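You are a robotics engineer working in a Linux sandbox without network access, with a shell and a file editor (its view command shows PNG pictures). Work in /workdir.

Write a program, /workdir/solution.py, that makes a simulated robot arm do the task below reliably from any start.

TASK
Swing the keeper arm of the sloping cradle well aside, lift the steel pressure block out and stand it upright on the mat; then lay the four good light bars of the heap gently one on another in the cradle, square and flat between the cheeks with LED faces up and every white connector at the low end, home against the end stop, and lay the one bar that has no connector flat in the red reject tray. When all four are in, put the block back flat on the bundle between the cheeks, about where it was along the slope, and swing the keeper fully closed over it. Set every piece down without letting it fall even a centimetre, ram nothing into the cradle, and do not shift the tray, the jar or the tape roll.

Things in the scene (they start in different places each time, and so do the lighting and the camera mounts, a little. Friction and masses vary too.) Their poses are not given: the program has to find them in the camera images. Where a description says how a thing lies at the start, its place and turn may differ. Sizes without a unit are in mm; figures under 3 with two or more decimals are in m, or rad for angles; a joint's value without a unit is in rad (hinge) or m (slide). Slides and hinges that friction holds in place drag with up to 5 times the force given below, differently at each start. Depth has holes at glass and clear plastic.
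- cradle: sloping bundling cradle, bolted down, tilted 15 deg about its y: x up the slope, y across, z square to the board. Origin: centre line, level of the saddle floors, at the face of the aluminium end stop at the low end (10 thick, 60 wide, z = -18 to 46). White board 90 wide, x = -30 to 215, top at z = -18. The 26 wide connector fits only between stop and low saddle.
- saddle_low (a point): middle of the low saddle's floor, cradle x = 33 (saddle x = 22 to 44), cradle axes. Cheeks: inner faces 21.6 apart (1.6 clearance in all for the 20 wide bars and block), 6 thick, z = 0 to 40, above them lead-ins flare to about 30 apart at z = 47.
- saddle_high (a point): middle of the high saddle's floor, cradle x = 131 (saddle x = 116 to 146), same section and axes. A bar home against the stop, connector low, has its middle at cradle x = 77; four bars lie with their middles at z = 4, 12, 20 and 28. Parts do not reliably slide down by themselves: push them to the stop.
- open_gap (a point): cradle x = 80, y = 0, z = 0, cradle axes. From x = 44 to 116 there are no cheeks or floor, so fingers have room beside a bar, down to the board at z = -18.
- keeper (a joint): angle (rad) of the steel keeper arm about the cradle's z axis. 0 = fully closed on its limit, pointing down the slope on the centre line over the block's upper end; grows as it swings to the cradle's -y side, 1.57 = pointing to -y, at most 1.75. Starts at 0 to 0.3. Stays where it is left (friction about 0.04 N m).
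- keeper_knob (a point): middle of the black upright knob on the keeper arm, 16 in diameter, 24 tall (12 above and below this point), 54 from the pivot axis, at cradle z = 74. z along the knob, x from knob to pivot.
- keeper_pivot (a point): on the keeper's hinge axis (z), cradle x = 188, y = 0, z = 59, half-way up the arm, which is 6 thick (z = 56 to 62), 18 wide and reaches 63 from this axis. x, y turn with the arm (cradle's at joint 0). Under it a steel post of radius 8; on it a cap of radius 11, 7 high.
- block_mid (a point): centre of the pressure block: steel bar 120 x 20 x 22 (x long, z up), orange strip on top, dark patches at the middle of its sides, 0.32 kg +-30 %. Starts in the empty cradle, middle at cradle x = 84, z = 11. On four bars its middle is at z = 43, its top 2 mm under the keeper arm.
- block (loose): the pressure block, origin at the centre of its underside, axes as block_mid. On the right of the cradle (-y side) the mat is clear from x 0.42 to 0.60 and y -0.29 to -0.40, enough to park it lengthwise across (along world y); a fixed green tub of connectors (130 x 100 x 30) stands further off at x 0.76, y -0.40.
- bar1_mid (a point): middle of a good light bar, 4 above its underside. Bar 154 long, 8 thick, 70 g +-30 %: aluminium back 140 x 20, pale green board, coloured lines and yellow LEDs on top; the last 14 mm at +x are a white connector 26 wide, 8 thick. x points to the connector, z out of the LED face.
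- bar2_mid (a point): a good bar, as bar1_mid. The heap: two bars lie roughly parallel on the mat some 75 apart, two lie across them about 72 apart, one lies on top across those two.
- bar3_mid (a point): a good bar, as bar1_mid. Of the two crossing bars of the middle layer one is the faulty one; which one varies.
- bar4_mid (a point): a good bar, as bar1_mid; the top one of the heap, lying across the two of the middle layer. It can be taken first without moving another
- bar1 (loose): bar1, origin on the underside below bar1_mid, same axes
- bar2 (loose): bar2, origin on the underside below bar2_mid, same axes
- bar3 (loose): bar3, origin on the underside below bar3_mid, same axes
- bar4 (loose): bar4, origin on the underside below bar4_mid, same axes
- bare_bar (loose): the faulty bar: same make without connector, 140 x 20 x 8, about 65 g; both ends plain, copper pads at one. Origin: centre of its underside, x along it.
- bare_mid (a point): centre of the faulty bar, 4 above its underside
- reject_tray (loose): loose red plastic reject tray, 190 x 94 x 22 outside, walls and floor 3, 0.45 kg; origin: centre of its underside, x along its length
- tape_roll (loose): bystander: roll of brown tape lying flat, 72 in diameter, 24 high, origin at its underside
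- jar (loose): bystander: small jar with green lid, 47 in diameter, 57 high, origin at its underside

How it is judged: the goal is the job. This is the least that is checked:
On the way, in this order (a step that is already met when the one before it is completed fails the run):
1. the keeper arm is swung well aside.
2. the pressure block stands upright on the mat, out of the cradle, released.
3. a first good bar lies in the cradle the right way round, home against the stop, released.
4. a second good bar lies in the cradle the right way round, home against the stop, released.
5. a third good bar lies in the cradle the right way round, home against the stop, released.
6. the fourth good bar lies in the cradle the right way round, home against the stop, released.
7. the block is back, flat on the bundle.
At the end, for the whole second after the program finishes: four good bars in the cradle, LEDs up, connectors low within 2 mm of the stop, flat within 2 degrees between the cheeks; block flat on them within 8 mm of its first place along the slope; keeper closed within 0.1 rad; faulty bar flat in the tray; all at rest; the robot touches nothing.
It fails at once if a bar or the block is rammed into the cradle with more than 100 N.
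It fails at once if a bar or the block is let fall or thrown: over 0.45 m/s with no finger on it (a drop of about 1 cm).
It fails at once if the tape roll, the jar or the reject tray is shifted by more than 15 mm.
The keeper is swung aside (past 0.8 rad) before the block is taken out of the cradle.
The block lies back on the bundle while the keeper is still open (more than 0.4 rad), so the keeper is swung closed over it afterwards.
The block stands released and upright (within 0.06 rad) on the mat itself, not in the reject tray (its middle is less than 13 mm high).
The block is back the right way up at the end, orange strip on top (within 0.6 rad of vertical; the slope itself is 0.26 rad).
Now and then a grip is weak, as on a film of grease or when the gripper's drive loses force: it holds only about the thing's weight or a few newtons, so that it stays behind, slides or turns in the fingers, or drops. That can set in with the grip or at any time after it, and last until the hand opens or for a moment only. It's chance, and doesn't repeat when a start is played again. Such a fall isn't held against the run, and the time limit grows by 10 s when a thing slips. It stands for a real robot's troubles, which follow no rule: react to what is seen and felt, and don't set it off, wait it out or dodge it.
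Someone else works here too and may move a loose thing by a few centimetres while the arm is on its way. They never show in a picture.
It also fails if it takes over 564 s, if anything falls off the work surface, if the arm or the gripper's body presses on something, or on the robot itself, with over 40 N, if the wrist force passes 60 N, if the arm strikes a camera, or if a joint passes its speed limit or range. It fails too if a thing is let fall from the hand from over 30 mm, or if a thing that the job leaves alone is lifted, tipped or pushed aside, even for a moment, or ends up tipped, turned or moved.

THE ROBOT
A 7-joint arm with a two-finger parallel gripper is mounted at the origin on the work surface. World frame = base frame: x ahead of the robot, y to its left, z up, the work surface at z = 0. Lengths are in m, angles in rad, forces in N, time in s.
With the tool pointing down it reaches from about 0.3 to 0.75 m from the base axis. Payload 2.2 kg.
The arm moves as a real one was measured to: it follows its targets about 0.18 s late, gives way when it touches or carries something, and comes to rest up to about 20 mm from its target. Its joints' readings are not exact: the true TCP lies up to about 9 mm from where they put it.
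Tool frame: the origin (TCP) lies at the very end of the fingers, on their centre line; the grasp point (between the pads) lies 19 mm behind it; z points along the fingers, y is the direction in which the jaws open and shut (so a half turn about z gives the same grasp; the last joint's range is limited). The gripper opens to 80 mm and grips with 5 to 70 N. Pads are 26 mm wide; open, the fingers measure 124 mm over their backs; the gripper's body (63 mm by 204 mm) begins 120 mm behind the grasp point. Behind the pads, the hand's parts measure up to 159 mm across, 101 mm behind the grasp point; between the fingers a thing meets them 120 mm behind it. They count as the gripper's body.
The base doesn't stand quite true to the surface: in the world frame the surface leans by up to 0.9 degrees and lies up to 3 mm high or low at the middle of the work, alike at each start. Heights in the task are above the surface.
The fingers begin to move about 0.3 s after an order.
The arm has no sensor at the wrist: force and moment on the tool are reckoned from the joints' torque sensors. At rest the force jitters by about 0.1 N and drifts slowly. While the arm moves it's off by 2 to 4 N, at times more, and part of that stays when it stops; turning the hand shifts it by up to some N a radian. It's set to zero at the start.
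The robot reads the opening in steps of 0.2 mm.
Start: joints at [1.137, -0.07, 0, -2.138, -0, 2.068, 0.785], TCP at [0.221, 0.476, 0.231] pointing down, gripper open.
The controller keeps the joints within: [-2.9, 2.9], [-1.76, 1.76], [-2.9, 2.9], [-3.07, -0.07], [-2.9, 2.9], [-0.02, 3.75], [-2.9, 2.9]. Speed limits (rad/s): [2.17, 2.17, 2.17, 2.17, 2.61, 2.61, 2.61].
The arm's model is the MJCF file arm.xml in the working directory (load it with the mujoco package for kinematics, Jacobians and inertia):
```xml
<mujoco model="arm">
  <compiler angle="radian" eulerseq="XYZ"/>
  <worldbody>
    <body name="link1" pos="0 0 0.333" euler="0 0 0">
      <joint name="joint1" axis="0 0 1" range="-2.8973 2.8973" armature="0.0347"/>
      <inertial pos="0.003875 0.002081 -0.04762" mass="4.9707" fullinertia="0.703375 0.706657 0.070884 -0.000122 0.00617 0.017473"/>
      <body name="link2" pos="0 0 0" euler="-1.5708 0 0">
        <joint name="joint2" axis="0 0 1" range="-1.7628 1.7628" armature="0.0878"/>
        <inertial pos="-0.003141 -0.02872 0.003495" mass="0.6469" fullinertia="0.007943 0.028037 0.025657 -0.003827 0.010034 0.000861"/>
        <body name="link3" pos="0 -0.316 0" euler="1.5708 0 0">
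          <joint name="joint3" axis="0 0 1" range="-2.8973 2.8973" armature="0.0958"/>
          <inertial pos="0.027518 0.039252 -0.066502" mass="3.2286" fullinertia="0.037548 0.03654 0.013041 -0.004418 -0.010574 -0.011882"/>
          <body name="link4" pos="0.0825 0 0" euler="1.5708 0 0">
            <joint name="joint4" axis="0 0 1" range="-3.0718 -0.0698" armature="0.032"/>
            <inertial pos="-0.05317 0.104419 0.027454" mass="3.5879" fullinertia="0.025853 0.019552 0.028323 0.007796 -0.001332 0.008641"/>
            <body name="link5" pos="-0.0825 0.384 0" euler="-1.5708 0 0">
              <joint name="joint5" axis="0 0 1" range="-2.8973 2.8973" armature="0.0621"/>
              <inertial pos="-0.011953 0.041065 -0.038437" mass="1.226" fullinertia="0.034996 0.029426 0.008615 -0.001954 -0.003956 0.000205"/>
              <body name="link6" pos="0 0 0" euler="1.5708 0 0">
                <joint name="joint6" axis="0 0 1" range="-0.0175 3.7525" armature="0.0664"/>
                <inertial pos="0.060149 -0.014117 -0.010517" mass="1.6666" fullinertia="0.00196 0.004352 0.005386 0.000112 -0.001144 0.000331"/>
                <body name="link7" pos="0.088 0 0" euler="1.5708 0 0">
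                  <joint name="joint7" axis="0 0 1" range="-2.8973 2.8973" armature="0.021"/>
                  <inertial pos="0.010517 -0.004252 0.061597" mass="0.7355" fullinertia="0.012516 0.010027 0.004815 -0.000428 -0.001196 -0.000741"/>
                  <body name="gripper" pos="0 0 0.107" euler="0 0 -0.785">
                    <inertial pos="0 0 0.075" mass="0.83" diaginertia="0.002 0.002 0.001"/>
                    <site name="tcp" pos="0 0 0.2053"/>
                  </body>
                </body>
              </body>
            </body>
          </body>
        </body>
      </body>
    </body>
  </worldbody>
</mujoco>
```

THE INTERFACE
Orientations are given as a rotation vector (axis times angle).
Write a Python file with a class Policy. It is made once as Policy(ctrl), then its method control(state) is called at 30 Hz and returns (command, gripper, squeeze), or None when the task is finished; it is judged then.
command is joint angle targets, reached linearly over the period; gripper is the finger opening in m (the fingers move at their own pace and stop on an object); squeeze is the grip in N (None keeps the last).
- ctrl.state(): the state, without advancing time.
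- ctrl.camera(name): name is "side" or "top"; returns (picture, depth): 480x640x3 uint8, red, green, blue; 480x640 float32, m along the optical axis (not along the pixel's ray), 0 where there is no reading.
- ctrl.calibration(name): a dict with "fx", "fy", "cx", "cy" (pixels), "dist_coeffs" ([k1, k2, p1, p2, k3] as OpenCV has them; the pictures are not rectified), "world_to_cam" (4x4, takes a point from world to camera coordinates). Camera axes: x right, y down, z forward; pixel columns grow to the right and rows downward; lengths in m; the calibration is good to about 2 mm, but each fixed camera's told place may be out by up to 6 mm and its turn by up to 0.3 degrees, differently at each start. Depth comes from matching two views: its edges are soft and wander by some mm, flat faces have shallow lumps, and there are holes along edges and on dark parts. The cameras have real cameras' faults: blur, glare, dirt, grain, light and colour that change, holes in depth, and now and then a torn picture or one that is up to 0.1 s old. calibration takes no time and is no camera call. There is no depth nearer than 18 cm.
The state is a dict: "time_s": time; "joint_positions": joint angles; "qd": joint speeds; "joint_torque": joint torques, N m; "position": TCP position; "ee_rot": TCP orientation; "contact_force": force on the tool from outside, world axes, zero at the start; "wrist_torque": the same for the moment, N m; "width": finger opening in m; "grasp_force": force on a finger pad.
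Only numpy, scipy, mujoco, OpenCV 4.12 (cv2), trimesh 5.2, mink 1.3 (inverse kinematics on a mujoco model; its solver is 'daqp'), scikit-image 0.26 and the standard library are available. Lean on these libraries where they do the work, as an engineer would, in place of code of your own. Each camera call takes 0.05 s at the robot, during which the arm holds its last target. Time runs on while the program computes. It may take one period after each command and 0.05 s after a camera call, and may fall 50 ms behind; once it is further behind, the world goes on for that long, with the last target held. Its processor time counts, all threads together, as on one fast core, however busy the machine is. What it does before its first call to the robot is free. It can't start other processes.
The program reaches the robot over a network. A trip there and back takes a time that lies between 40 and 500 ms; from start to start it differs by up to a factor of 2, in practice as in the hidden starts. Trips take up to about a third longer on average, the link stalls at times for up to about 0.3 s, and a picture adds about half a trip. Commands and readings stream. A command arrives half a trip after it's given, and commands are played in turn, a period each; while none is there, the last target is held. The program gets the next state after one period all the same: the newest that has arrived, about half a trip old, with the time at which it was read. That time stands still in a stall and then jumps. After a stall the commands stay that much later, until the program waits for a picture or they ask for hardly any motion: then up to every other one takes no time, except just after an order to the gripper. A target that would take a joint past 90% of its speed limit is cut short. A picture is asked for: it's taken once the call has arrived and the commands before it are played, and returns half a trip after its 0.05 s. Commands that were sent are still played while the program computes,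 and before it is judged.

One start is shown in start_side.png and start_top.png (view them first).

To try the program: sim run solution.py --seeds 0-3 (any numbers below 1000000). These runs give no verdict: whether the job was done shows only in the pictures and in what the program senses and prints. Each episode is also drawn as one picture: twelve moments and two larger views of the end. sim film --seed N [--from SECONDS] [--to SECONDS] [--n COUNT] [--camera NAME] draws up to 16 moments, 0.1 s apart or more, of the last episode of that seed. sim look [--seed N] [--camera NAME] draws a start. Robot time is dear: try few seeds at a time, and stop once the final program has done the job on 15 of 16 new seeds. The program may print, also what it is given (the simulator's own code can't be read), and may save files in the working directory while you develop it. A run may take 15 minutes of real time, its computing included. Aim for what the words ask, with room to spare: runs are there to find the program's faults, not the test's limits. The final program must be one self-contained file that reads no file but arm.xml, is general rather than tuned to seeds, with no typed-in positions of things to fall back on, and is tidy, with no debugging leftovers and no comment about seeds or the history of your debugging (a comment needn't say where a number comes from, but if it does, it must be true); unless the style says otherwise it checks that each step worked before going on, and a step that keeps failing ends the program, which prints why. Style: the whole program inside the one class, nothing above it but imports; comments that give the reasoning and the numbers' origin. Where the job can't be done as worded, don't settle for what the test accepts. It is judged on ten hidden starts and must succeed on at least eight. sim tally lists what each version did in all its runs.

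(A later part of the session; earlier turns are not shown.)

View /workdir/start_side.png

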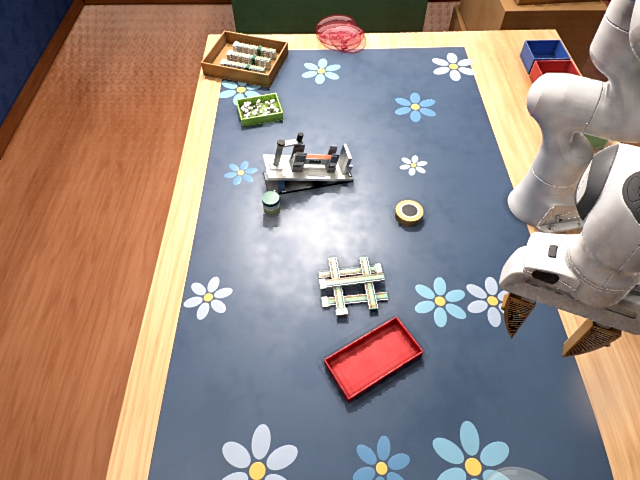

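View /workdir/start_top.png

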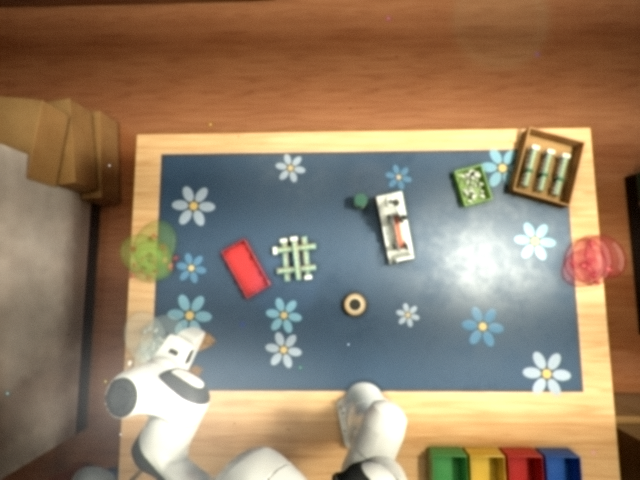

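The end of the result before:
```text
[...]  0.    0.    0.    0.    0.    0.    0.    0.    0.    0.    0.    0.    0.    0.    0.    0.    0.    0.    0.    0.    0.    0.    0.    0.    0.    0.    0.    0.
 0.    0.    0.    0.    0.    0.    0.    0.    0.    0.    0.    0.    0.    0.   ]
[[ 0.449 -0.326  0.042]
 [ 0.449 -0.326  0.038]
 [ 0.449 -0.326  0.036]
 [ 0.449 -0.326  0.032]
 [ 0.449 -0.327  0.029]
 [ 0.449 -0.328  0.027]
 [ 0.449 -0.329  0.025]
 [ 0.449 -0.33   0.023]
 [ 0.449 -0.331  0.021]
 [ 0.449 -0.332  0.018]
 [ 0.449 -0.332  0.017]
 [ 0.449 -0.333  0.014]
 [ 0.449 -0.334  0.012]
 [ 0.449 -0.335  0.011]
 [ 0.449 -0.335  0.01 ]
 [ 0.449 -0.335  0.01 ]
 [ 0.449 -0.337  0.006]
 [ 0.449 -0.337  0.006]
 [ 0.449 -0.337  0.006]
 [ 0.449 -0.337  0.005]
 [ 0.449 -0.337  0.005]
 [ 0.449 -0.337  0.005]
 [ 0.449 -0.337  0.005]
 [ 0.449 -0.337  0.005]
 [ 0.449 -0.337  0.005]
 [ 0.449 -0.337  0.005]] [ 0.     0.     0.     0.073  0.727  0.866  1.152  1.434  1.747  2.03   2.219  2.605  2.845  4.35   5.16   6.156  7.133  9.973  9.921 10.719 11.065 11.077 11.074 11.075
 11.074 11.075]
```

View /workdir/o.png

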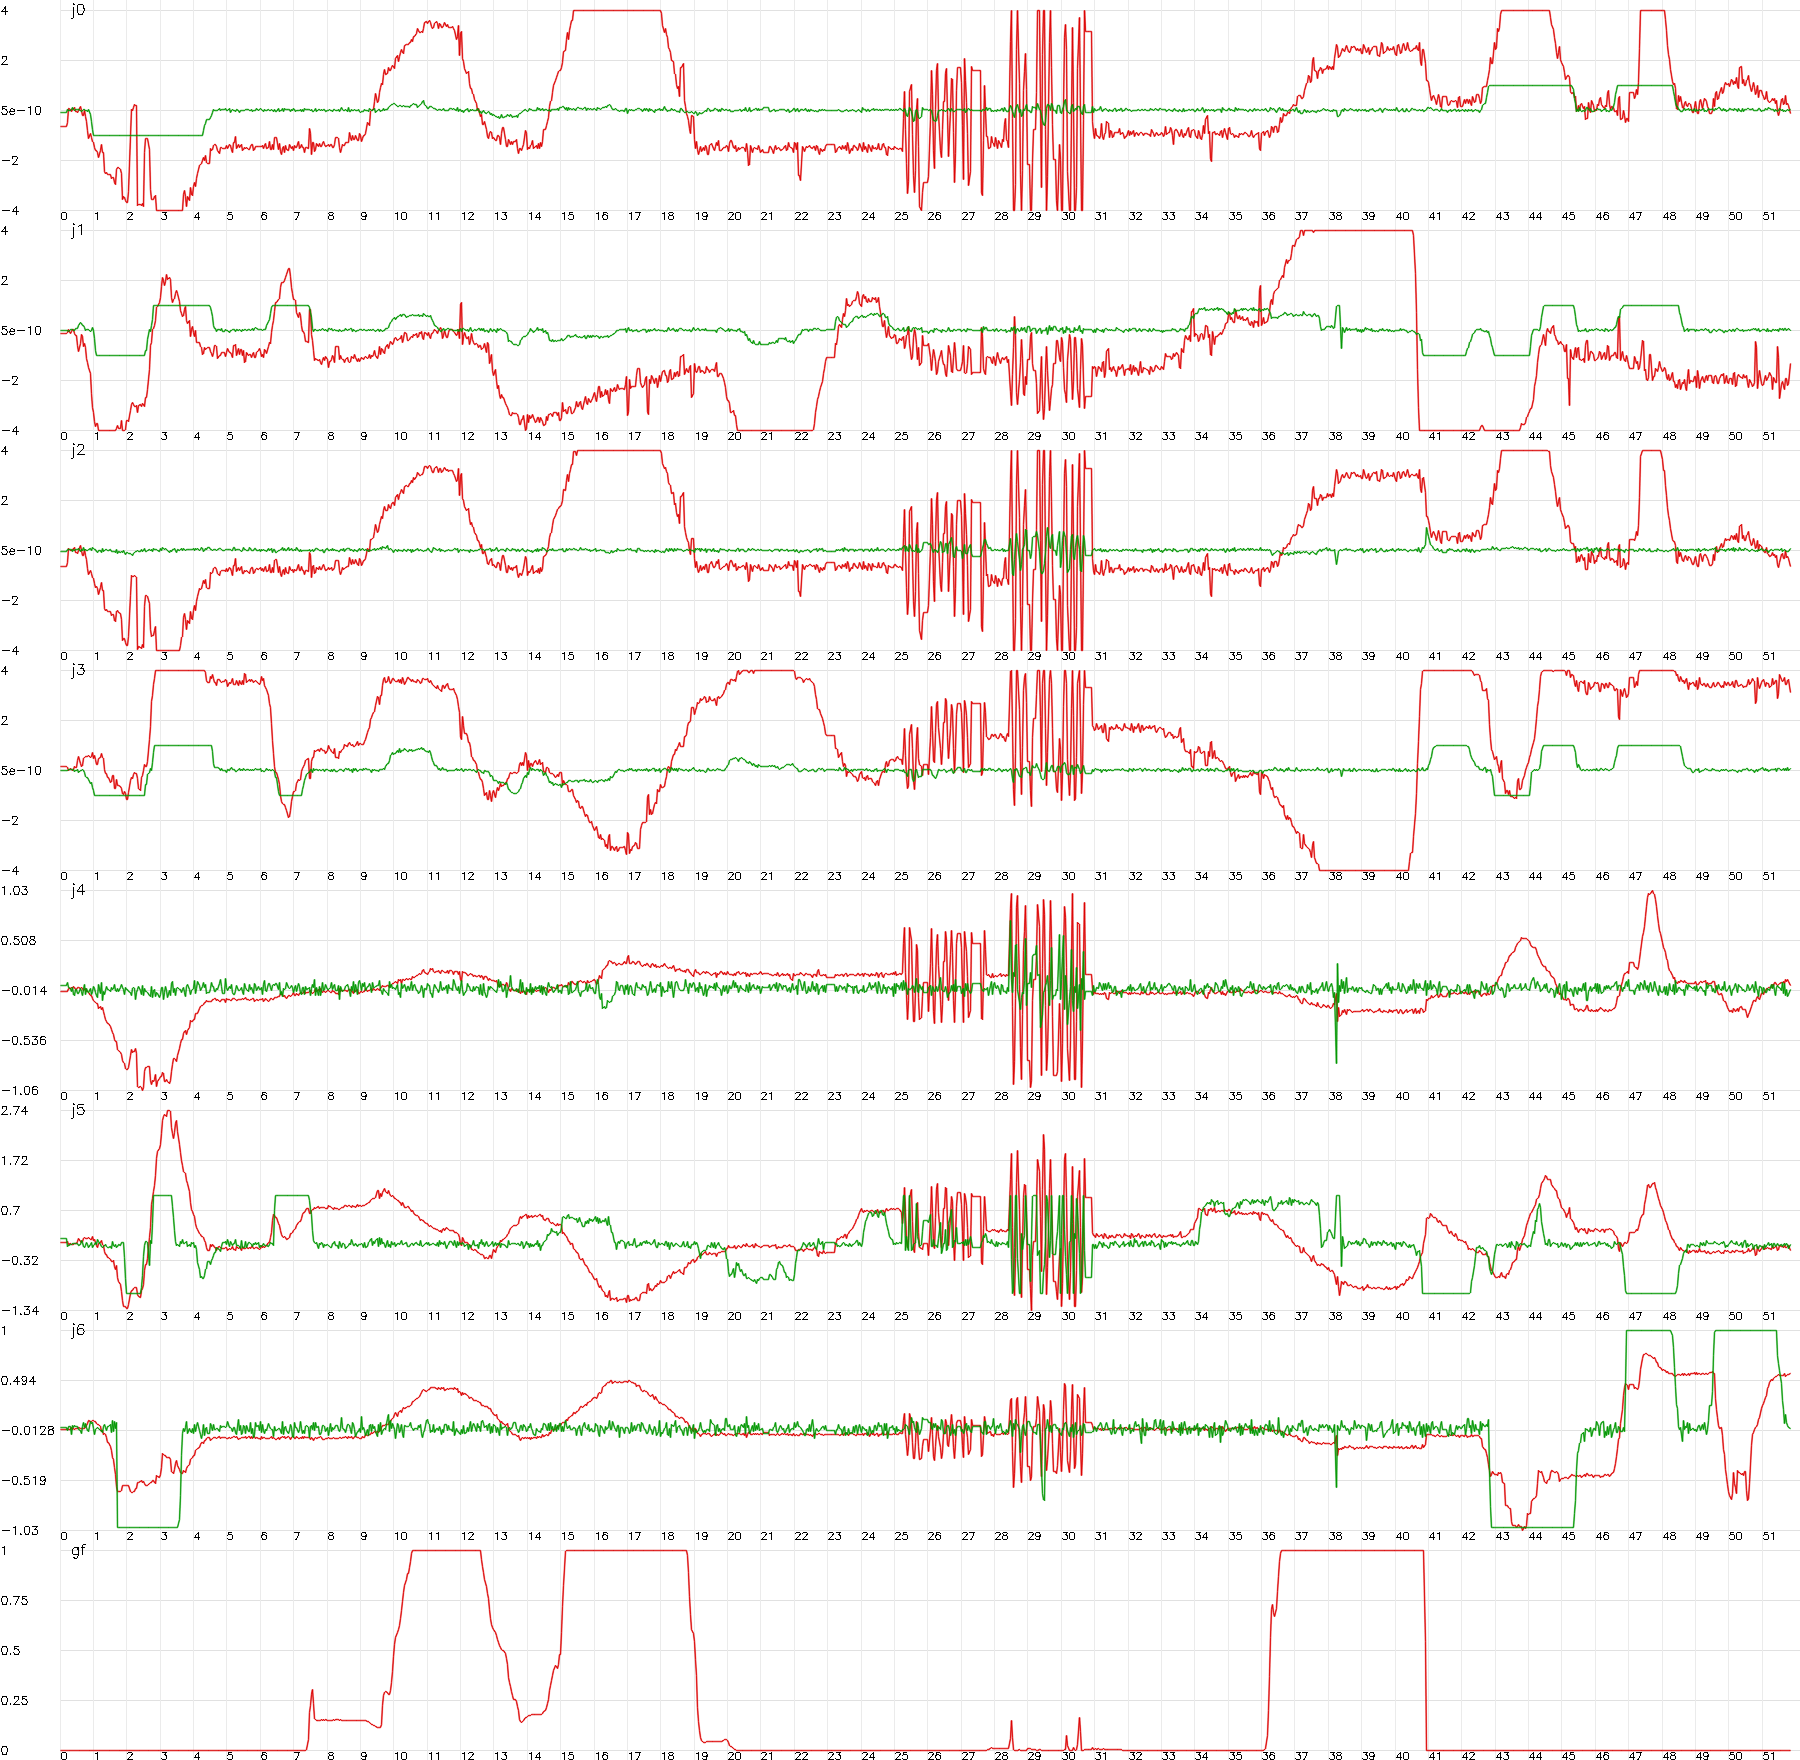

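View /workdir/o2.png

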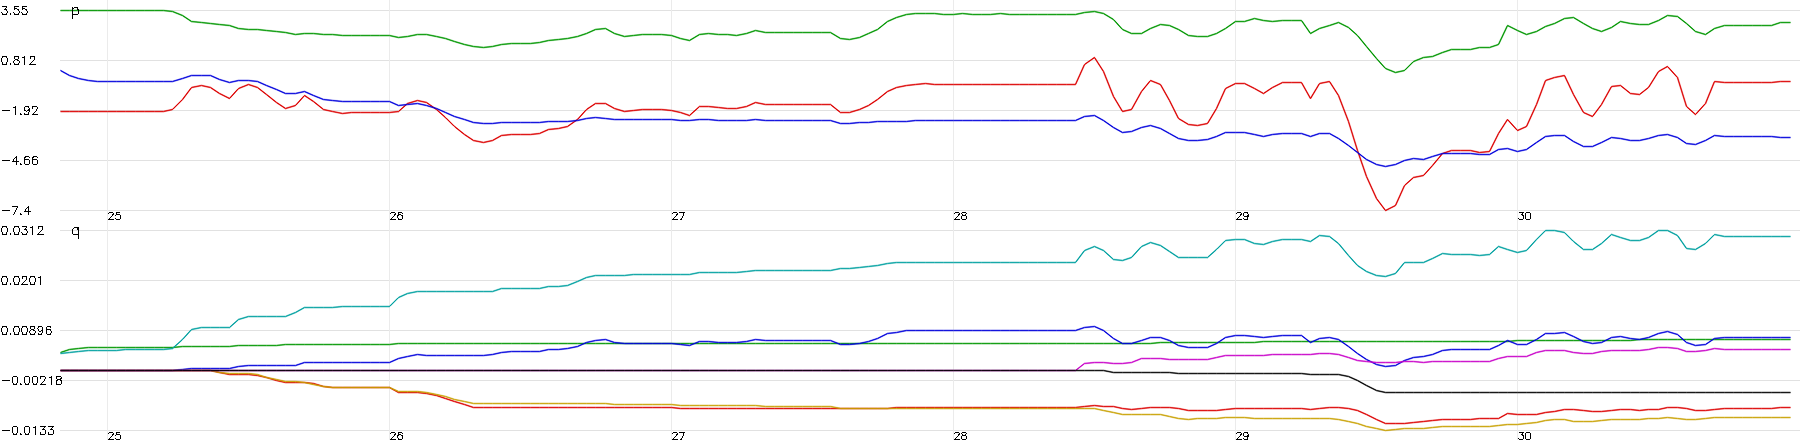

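```bash
cd /workdir; python - <<'E'
s=open('ex1.py').read()
a=s.index("    def run(s):"); b=s.index("    def control")
s=s[:a]+'''    def run(s):
        R=s.down(0); s.snap()
        s.tag='go'; yield from s.move([.55,-.1,.33],R,3); yield from s.wait(1)
        s.tag='slow'
        per=np.array([9,7,5.3,8,4.3,6,5]); amp=np.array([.05,.05,.05,.07,.07,.08,.12])
        for i in range(24*30):
            t=i/30; s.dith=amp*np.sin(2*np.pi*t/per)*min(1,(24-t)/2); yield
        s.tag='fast'
        for i in range(8*30):
            t=i/30; s.dith=amp*np.sin(2*np.pi*t/per*4)*min(1,(8-t),t); yield
        s.dith=np.zeros(7); yield from s.wait(1); s.w=.04
        for x,y in ((.55,-.05),(.36,-.05),(.7,-.05),(.64,.36),(.55,.03)):
            R=s.down(np.pi/2); s.tag='go'
            yield from s.move([x,y,.14],R,2.5); yield from s.wait(1); s.snap()
            yield from s.move([x,y,.035],R,1.2); yield from s.wait(.7); s.tag='touch'
            while s.st['grasp_force']<.3 and s.p[2]>-.04:
                s.p=s.p-[0,0,.01/30]; s.ik(); yield
            yield from s.wait(.7); s.snap(); s.tag='up'
            yield from s.move([x,y,.14],R,1.2)
        for yaw in (0,-np.pi/2):
            yield from s.move([.55,.03,.14],s.down(yaw),2); yield from s.wait(1); s.snap()
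        pickle.dump((s.log,s.pics,s.c.calibration('side'),s.c.calibration('top')),open('data/ex2.pkl','wb'))
'''+s[b:]
open('ex2.py','w').write(s)
E
time sim run ex2.py --seeds 0
cat > a.py <<'E'
from v import *
from scipy.spatial.transform import Rotation as Rot
np.set_printoptions(precision=4,suppress=True,linewidth=170)
log,pics,cs,ct=pickle.load(open('data/ex2.pkl','rb'))
g=lambda k:np.array([l[k] for l in log]); t=g('time_s'); tt=np.arange(len(t))/30
plot(tt,[('pos',g('position')),('pos-cmd mm',np.clip(1000*(g('position')-g('p')),-35,35)),('q-qc',np.clip(g('joint_positions')-g('q'),-.05,.05)),('F',g('contact_force')),('M',g('wrist_torque')),('gf',g('grasp_force'))],tags=g('tag'))
gf=g('grasp_force')
for i in np.where((gf[1:]>0.05)&(gf[:-1]<=0.05))[0]: print(g('position')[i],'\n',g('position')[i-2:i+30:2,2]*1000,'\n',gf[i-2:i+30:2],'\n',g('contact_force')[i-2:i+30:2,2])
ims=[]
for (s,tp,st) in pics[1:]:
    im,dep=s;c=cs;sc=5;h=40
    uv=proj(c,st['position']); u,v=uv.astype(int); a=im[...,::-1].copy()
    a=cv2.copyMakeBorder(a,100,100,100,100,0); cr=up(a[v+100-50:v+100+20,u+100-h:u+100+h],sc); cv2.circle(cr,(int((uv[0]-u+h+.5)*sc),int((uv[1]-v+50.5)*sc)),3,(0,255,0)); ims.append(cr)
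cv2.imwrite('o2.png',np.vstack([np.hstack(ims[i:i+4]) for i in (0,4,8)]))
E
python a.py
```

View /workdir/o.png

View /workdir/o2.png

```text
seed 0: ran (115.86 s, 0.28 s of it while the program computed)
  peaks (forces smoothed over 0.04 s; joint_speed as a share of its limit): {'wrist_N': 7.69, 'joint_speed': 0.55}
seed 0 drawn, picture: /workdir/pics/film_6_0.png
1 run
[ 0.5466 -0.0502  0.0067] 
 [7.3312 6.6622 5.8461 5.8453 5.8463 5.8484 5.8232 5.757  5.6848 5.6425 5.6161 5.577  5.5692 5.5686 5.5693 5.5702] 
 [0.     0.     1.1782 1.1401 1.1227 1.121  1.1748 1.4083 1.6807 1.8295 1.9281 2.0809 2.1017 2.0995 2.0996 2.0995] 
 [0.1733 0.5655 2.6545 2.4826 2.0833 2.4157 2.4246 2.8512 3.7554 4.3223 4.81   4.7191 4.6588 4.5569 4.7134 4.5017]
[ 0.3558 -0.0451  0.0069] 
 [7.5285 6.8622 6.2775 6.1324 6.1356 6.1369 6.0922 5.984  5.9137 5.861  5.8305 5.7862 5.7713 5.7724 5.7714 5.7709] 
 [0.     0.     1.1085 1.6528 1.6618 1.6625 1.8459 2.3308 2.6627 2.9491 3.1248 3.405  3.4983 3.503  3.503  3.5032] 
 [-1.0015 -0.4948  1.8796  4.0565  3.7629  3.6488  4.3996  5.4441  6.3042  6.8915  7.2328  7.398   7.7427  7.7253  7.5277  7.7405]
[ 0.6965 -0.0516  0.0065] 
 [7.0837 6.4632 5.9088 5.8175 5.8145 5.8077 5.7825 5.7272 5.6684 5.6314 5.5763 5.5144 5.5079 5.5029 5.5053 5.5044] 
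 [0.     0.     0.7713 1.031  1.0169 0.9875 1.0555 1.2328 1.4339 1.5573 1.7363 1.9763 1.9968 2.001  2.0011 2.001 ] 
 [-0.1158  0.3405  1.4293  1.2875  1.8844  2.3624  2.2761  2.8339  3.291   3.403   3.7239  4.3243  4.3105  4.1458  4.14    4.1436]
[0.6373 0.3592 0.0068] 
 [7.4766 6.8084 6.3216 6.1747 6.1722 6.1592 6.1505 6.1314 6.045  6.0155 5.9791 5.9715 5.9715 5.9717 5.9744 5.9757] 
 [0.     0.     0.563  0.9317 0.9577 1.0155 1.0008 1.0477 1.3397 1.439  1.5659 1.5728 1.5768 1.581  1.581  1.5803] 
 [-0.3742 -0.1329  0.0173  0.9901  0.5243  0.7514  1.1061  1.7676  2.0576  2.4038  2.4804  2.7871  2.5151  2.2373  2.2047  2.1436]
[0.5462 0.0323 0.0065] 
 [6.8687 6.4516 5.8601 5.792  5.7908 5.7855 5.7311 5.7134 5.6747 5.6244 5.5176 5.4966 5.4963 5.4981 5.4959 5.4968] 
 [0.     0.     0.9395 1.0961 1.1618 1.1552 1.3229 1.4006 1.5545 1.7443 2.1747 2.2642 2.2576 2.2644 2.2641 2.2638] 
 [-0.9267  0.2142  1.3896  1.8579  1.4702  1.6897  2.0626  2.4212  3.0256  3.5577  4.7154  4.7318  4.8981  4.4894  4.4231  4.4069]

real	3m10.178s
user	0m0.058s
sys	0m0.019s
```

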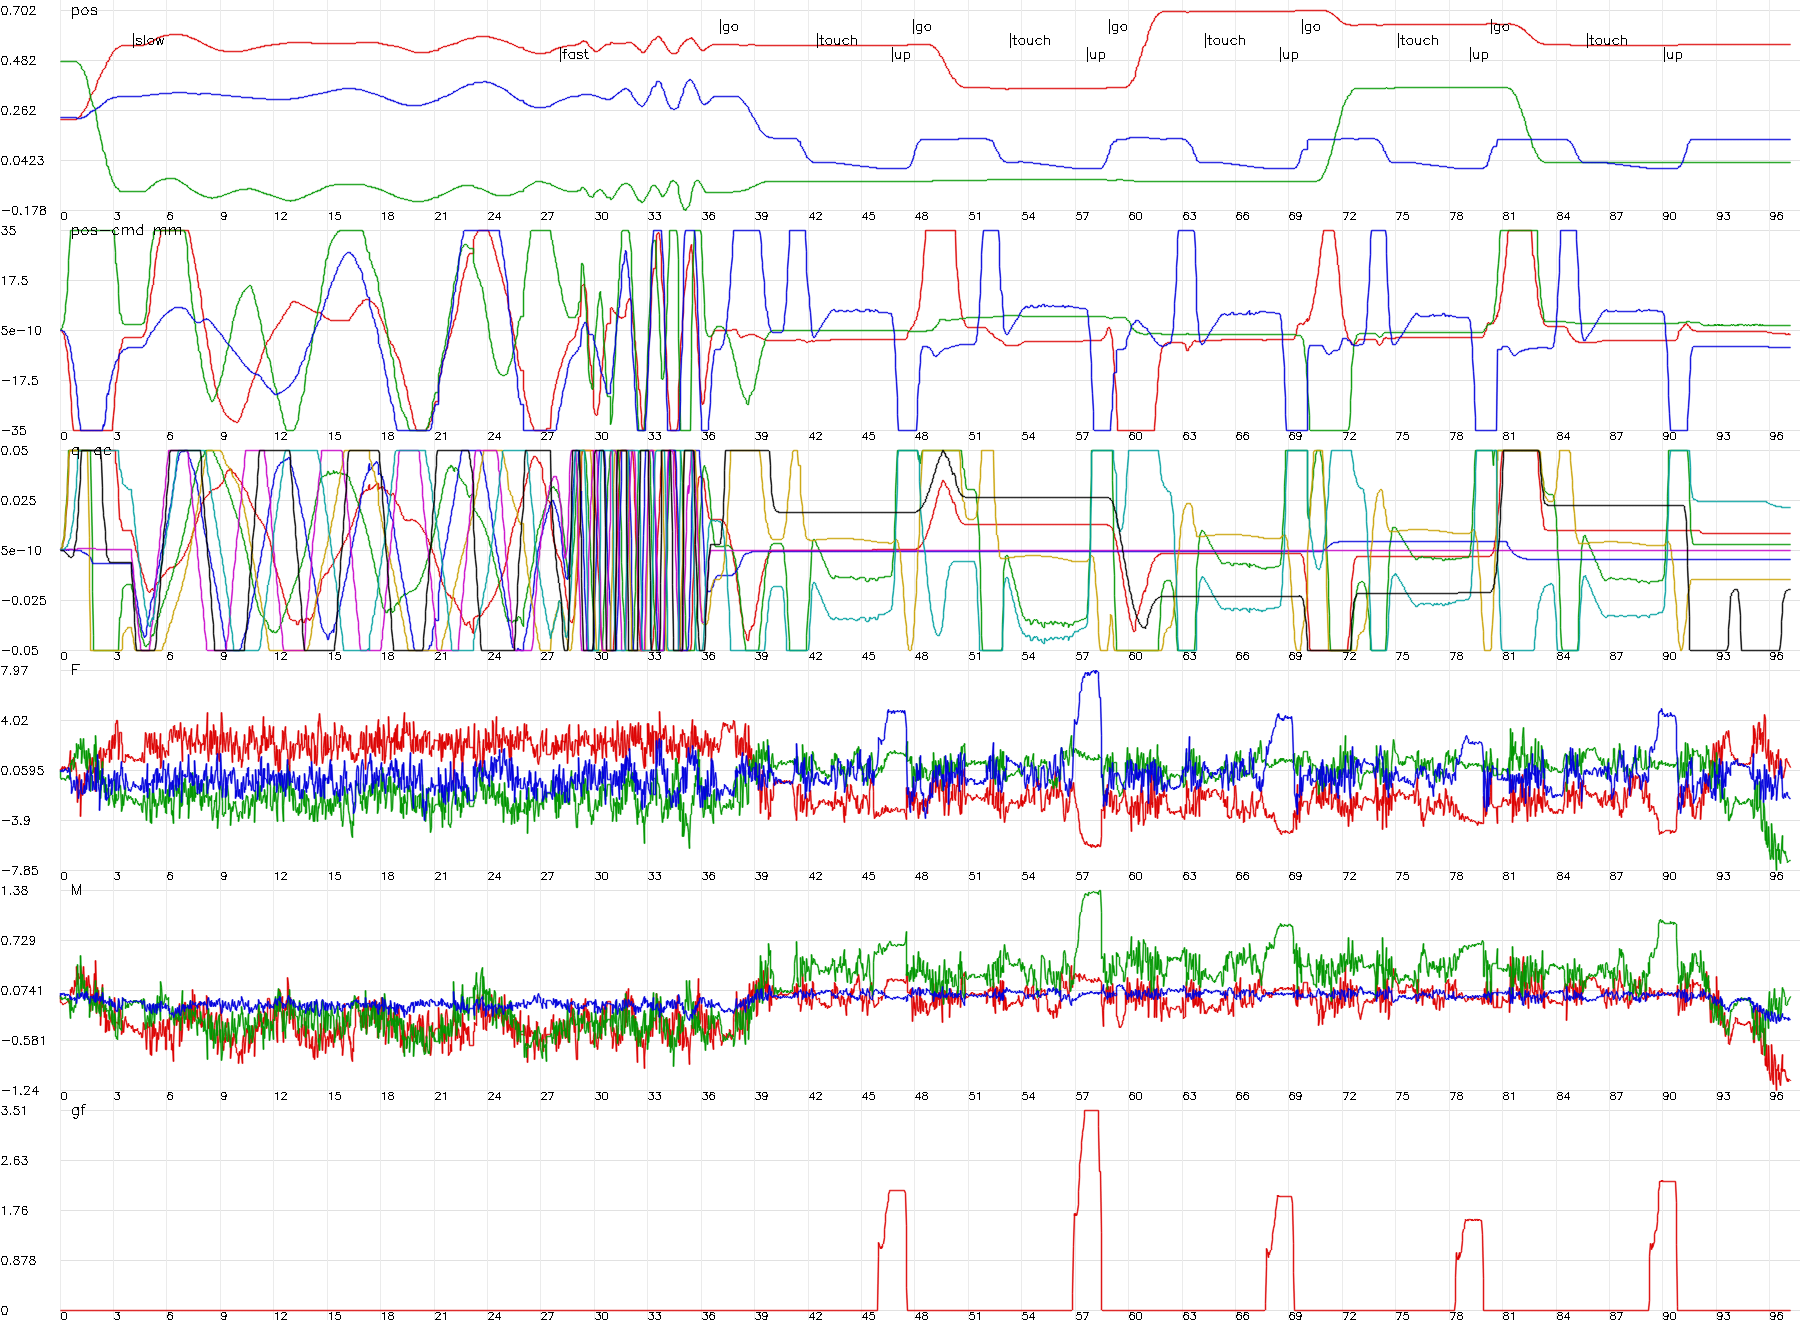

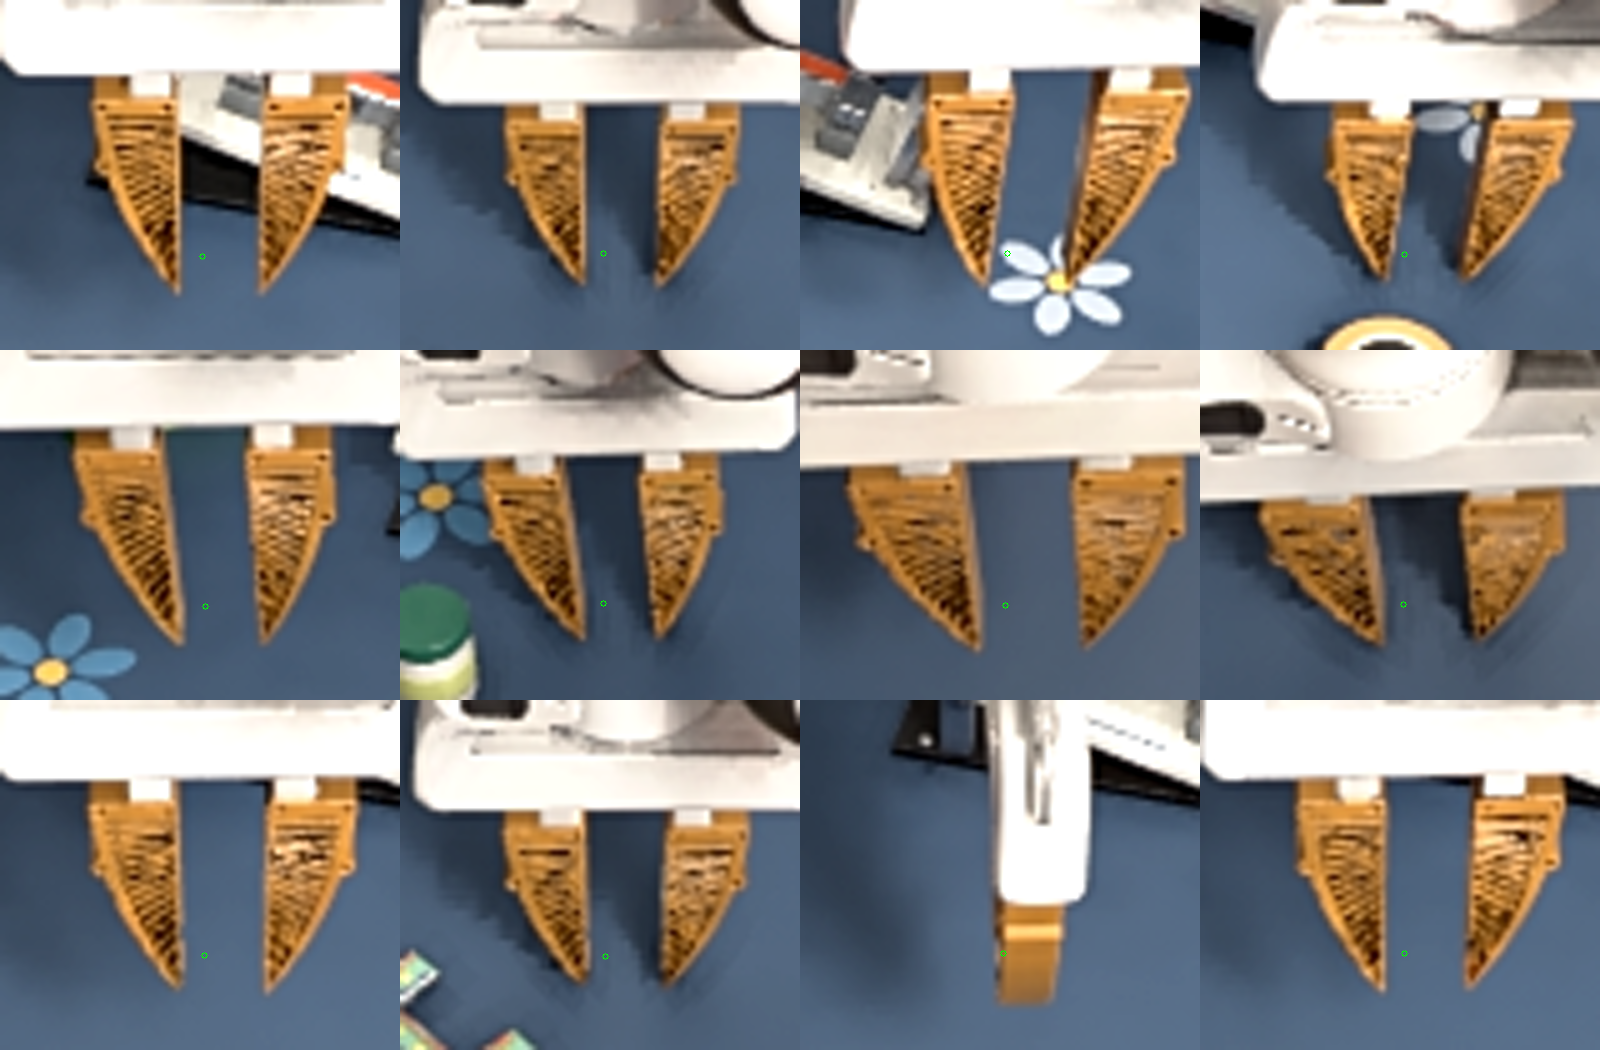

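```bash
cd /workdir; cat > a.py <<'E'
from v import *
import mujoco
np.set_printoptions(precision=3,suppress=True,linewidth=170)
from scipy.optimize import least_squares
from scipy.ndimage import median_filter
from scipy.signal import savgol_filter
log,pics,cs,ct=pickle.load(open('data/ex2.pkl','rb'))
g=lambda k:np.array([l[k] for l in log]); t=g('time_s'); tt=np.arange(len(t))/30
m=mujoco.MjModel.from_xml_path('arm.xml'); d=mujoco.MjData(m)
q=g('joint_positions'); qc=g('q'); off=median_filter(t-tt,41); tc=tt+off
keep=np.r_[True,np.diff(t)>0]
from scipy.interpolate import CubicSpline
q=CubicSpline(t[keep],q[keep])(tc); qd=savgol_filter(q,7,3,deriv=1,delta=1/30,axis=0); qdd=savgol_filter(q,7,3,deriv=2,delta=1/30,axis=0)
Js=[];dyn=[];grav=[];Jt=[]
for i in range(len(t)):
    d.qpos[:]=q[i]; d.qvel[:]=0; d.qacc[:]=0; mujoco.mj_inverse(m,d); G=d.qfrc_inverse.copy(); d.qvel[:]=qd[i]; d.qacc[:]=qdd[i]; mujoco.mj_inverse(m,d); dyn.append(d.qfrc_inverse-G); grav.append(G)
    a=np.zeros((3,7));b=np.zeros((3,7)); mujoco.mj_jacBody(m,d,a,b,m.body('gripper').id); Js.append(np.vstack([a,b])); mujoco.mj_jacSite(m,d,a,b,0); Jt.append(np.vstack([a,b]))
Js=np.array(Js);dyn=np.array(dyn);Jt=np.array(Jt);grav=np.array(grav)
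ok=(tt<39)&(tt>5)|((tt>42)&(g('grasp_force')==0)&(abs(off-np.roll(off,25))<.05)&(abs(off-np.roll(off,-5))<.05))
W=ok[:,None]&(abs(qd)>.012)
def tau(x):
    e=np.array([np.interp(tc-x[0],tc,qc[:,j]) for j in range(7)]).T-q
    J=Js+x[33]*(Jt-Js)
    Kx=np.r_[[x[15]]*3,[x[16]]*3]; Dx=np.r_[[x[17]]*3,[x[18]]*3]
    return x[1:8]*e-x[8:15]*qd+np.einsum('nij,ni->nj',J,Kx*np.einsum('nij,nj->ni',J,e)-Dx*np.einsum('nij,nj->ni',J,qd))-dyn+x[34]*9.81*Js[:,2,:]*-1
def res(x): return (tau(x)-x[19:26]*np.sign(qd)-x[26:33])
for kx in ([750,15,37,2],[400,15,37,2]):
  x0=np.r_[.45,40,30,50,25,35,25,10,4,6,5,5,3,2,1,kx,np.ones(7)*.5,np.zeros(7),0,0]
  for free in ([0]+list(range(19,35)),[0]+list(range(8,15))+list(range(17,35)),[0]+list(range(8,35))):
    def f(y):
        x=x0.copy(); x[free]=y; return res(x)[W]
    r=least_squares(f,x0[free],loss='soft_l1',f_scale=.15); x=x0.copy(); x[free]=r.x; print(r.cost,x)
T=tau(x)
plot(tt,[('j%d'%j,np.c_[np.clip(T[:,j],-4,4),np.clip(qd[:,j]*20,-1,1)]) for j in range(7)])
E
python a.py
```

View /workdir/o.png

```text
1079.2837247480368 [  0.734  40.     30.     50.     25.     35.     25.     10.      4.      6.      5.      5.      3.      2.      1.    750.     15.     37.      2.      0.748   1.421
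   0.388   0.784   0.462   0.368   0.322  -0.65    0.634  -0.512  -0.583  -0.     -0.184   0.012  -0.139   0.567]
959.6627202454797 [  0.728  40.     30.     50.     25.     35.     25.     10.     25.669   0.313  33.732   4.385   2.374  -0.082  -4.705 750.     15.      7.274   3.905   0.049   1.911
  -0.587   1.04    0.343   0.451   0.796  -0.59    0.464  -0.518  -0.467   0.033  -0.205   0.039  -0.15    0.552]
237.9361115203055 [ 0.628 40.    30.    50.    25.    35.    25.    10.    14.405  5.24  12.136  5.834  5.484  0.968  1.26  89.907 -9.012 -0.213 -1.215  0.237  0.549  0.388  0.632  0.313
  0.456  0.081 -0.14   0.282  0.033 -0.22   0.019 -0.246 -0.023  0.138  0.129]
661.7080326518168 [  0.688  40.     30.     50.     25.     35.     25.     10.      4.      6.      5.      5.      3.      2.      1.    400.     15.     37.      2.      0.678   0.85
   0.464   0.672   0.627   0.502   0.393  -0.42    0.322  -0.314  -0.349   0.018  -0.126   0.012  -0.044   0.335]
567.3372847540445 [  0.697  40.     30.     50.     25.     35.     25.     10.     20.203   3.375  22.939   4.692   3.461  -0.082  -3.878 400.     15.      7.17    3.903   0.074   1.134
  -0.143   0.874   0.407   0.558   0.771  -0.331   0.207  -0.249  -0.24    0.045  -0.136   0.036  -0.046   0.319]
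237.93611147798708 [ 0.628 40.    30.    50.    25.    35.    25.    10.    14.405  5.24  12.136  5.834  5.484  0.968  1.26  89.902 -9.013 -0.214 -1.215  0.237  0.548  0.388  0.632  0.313
  0.456  0.081 -0.14   0.282  0.033 -0.22   0.019 -0.246 -0.023  0.138  0.129]
```

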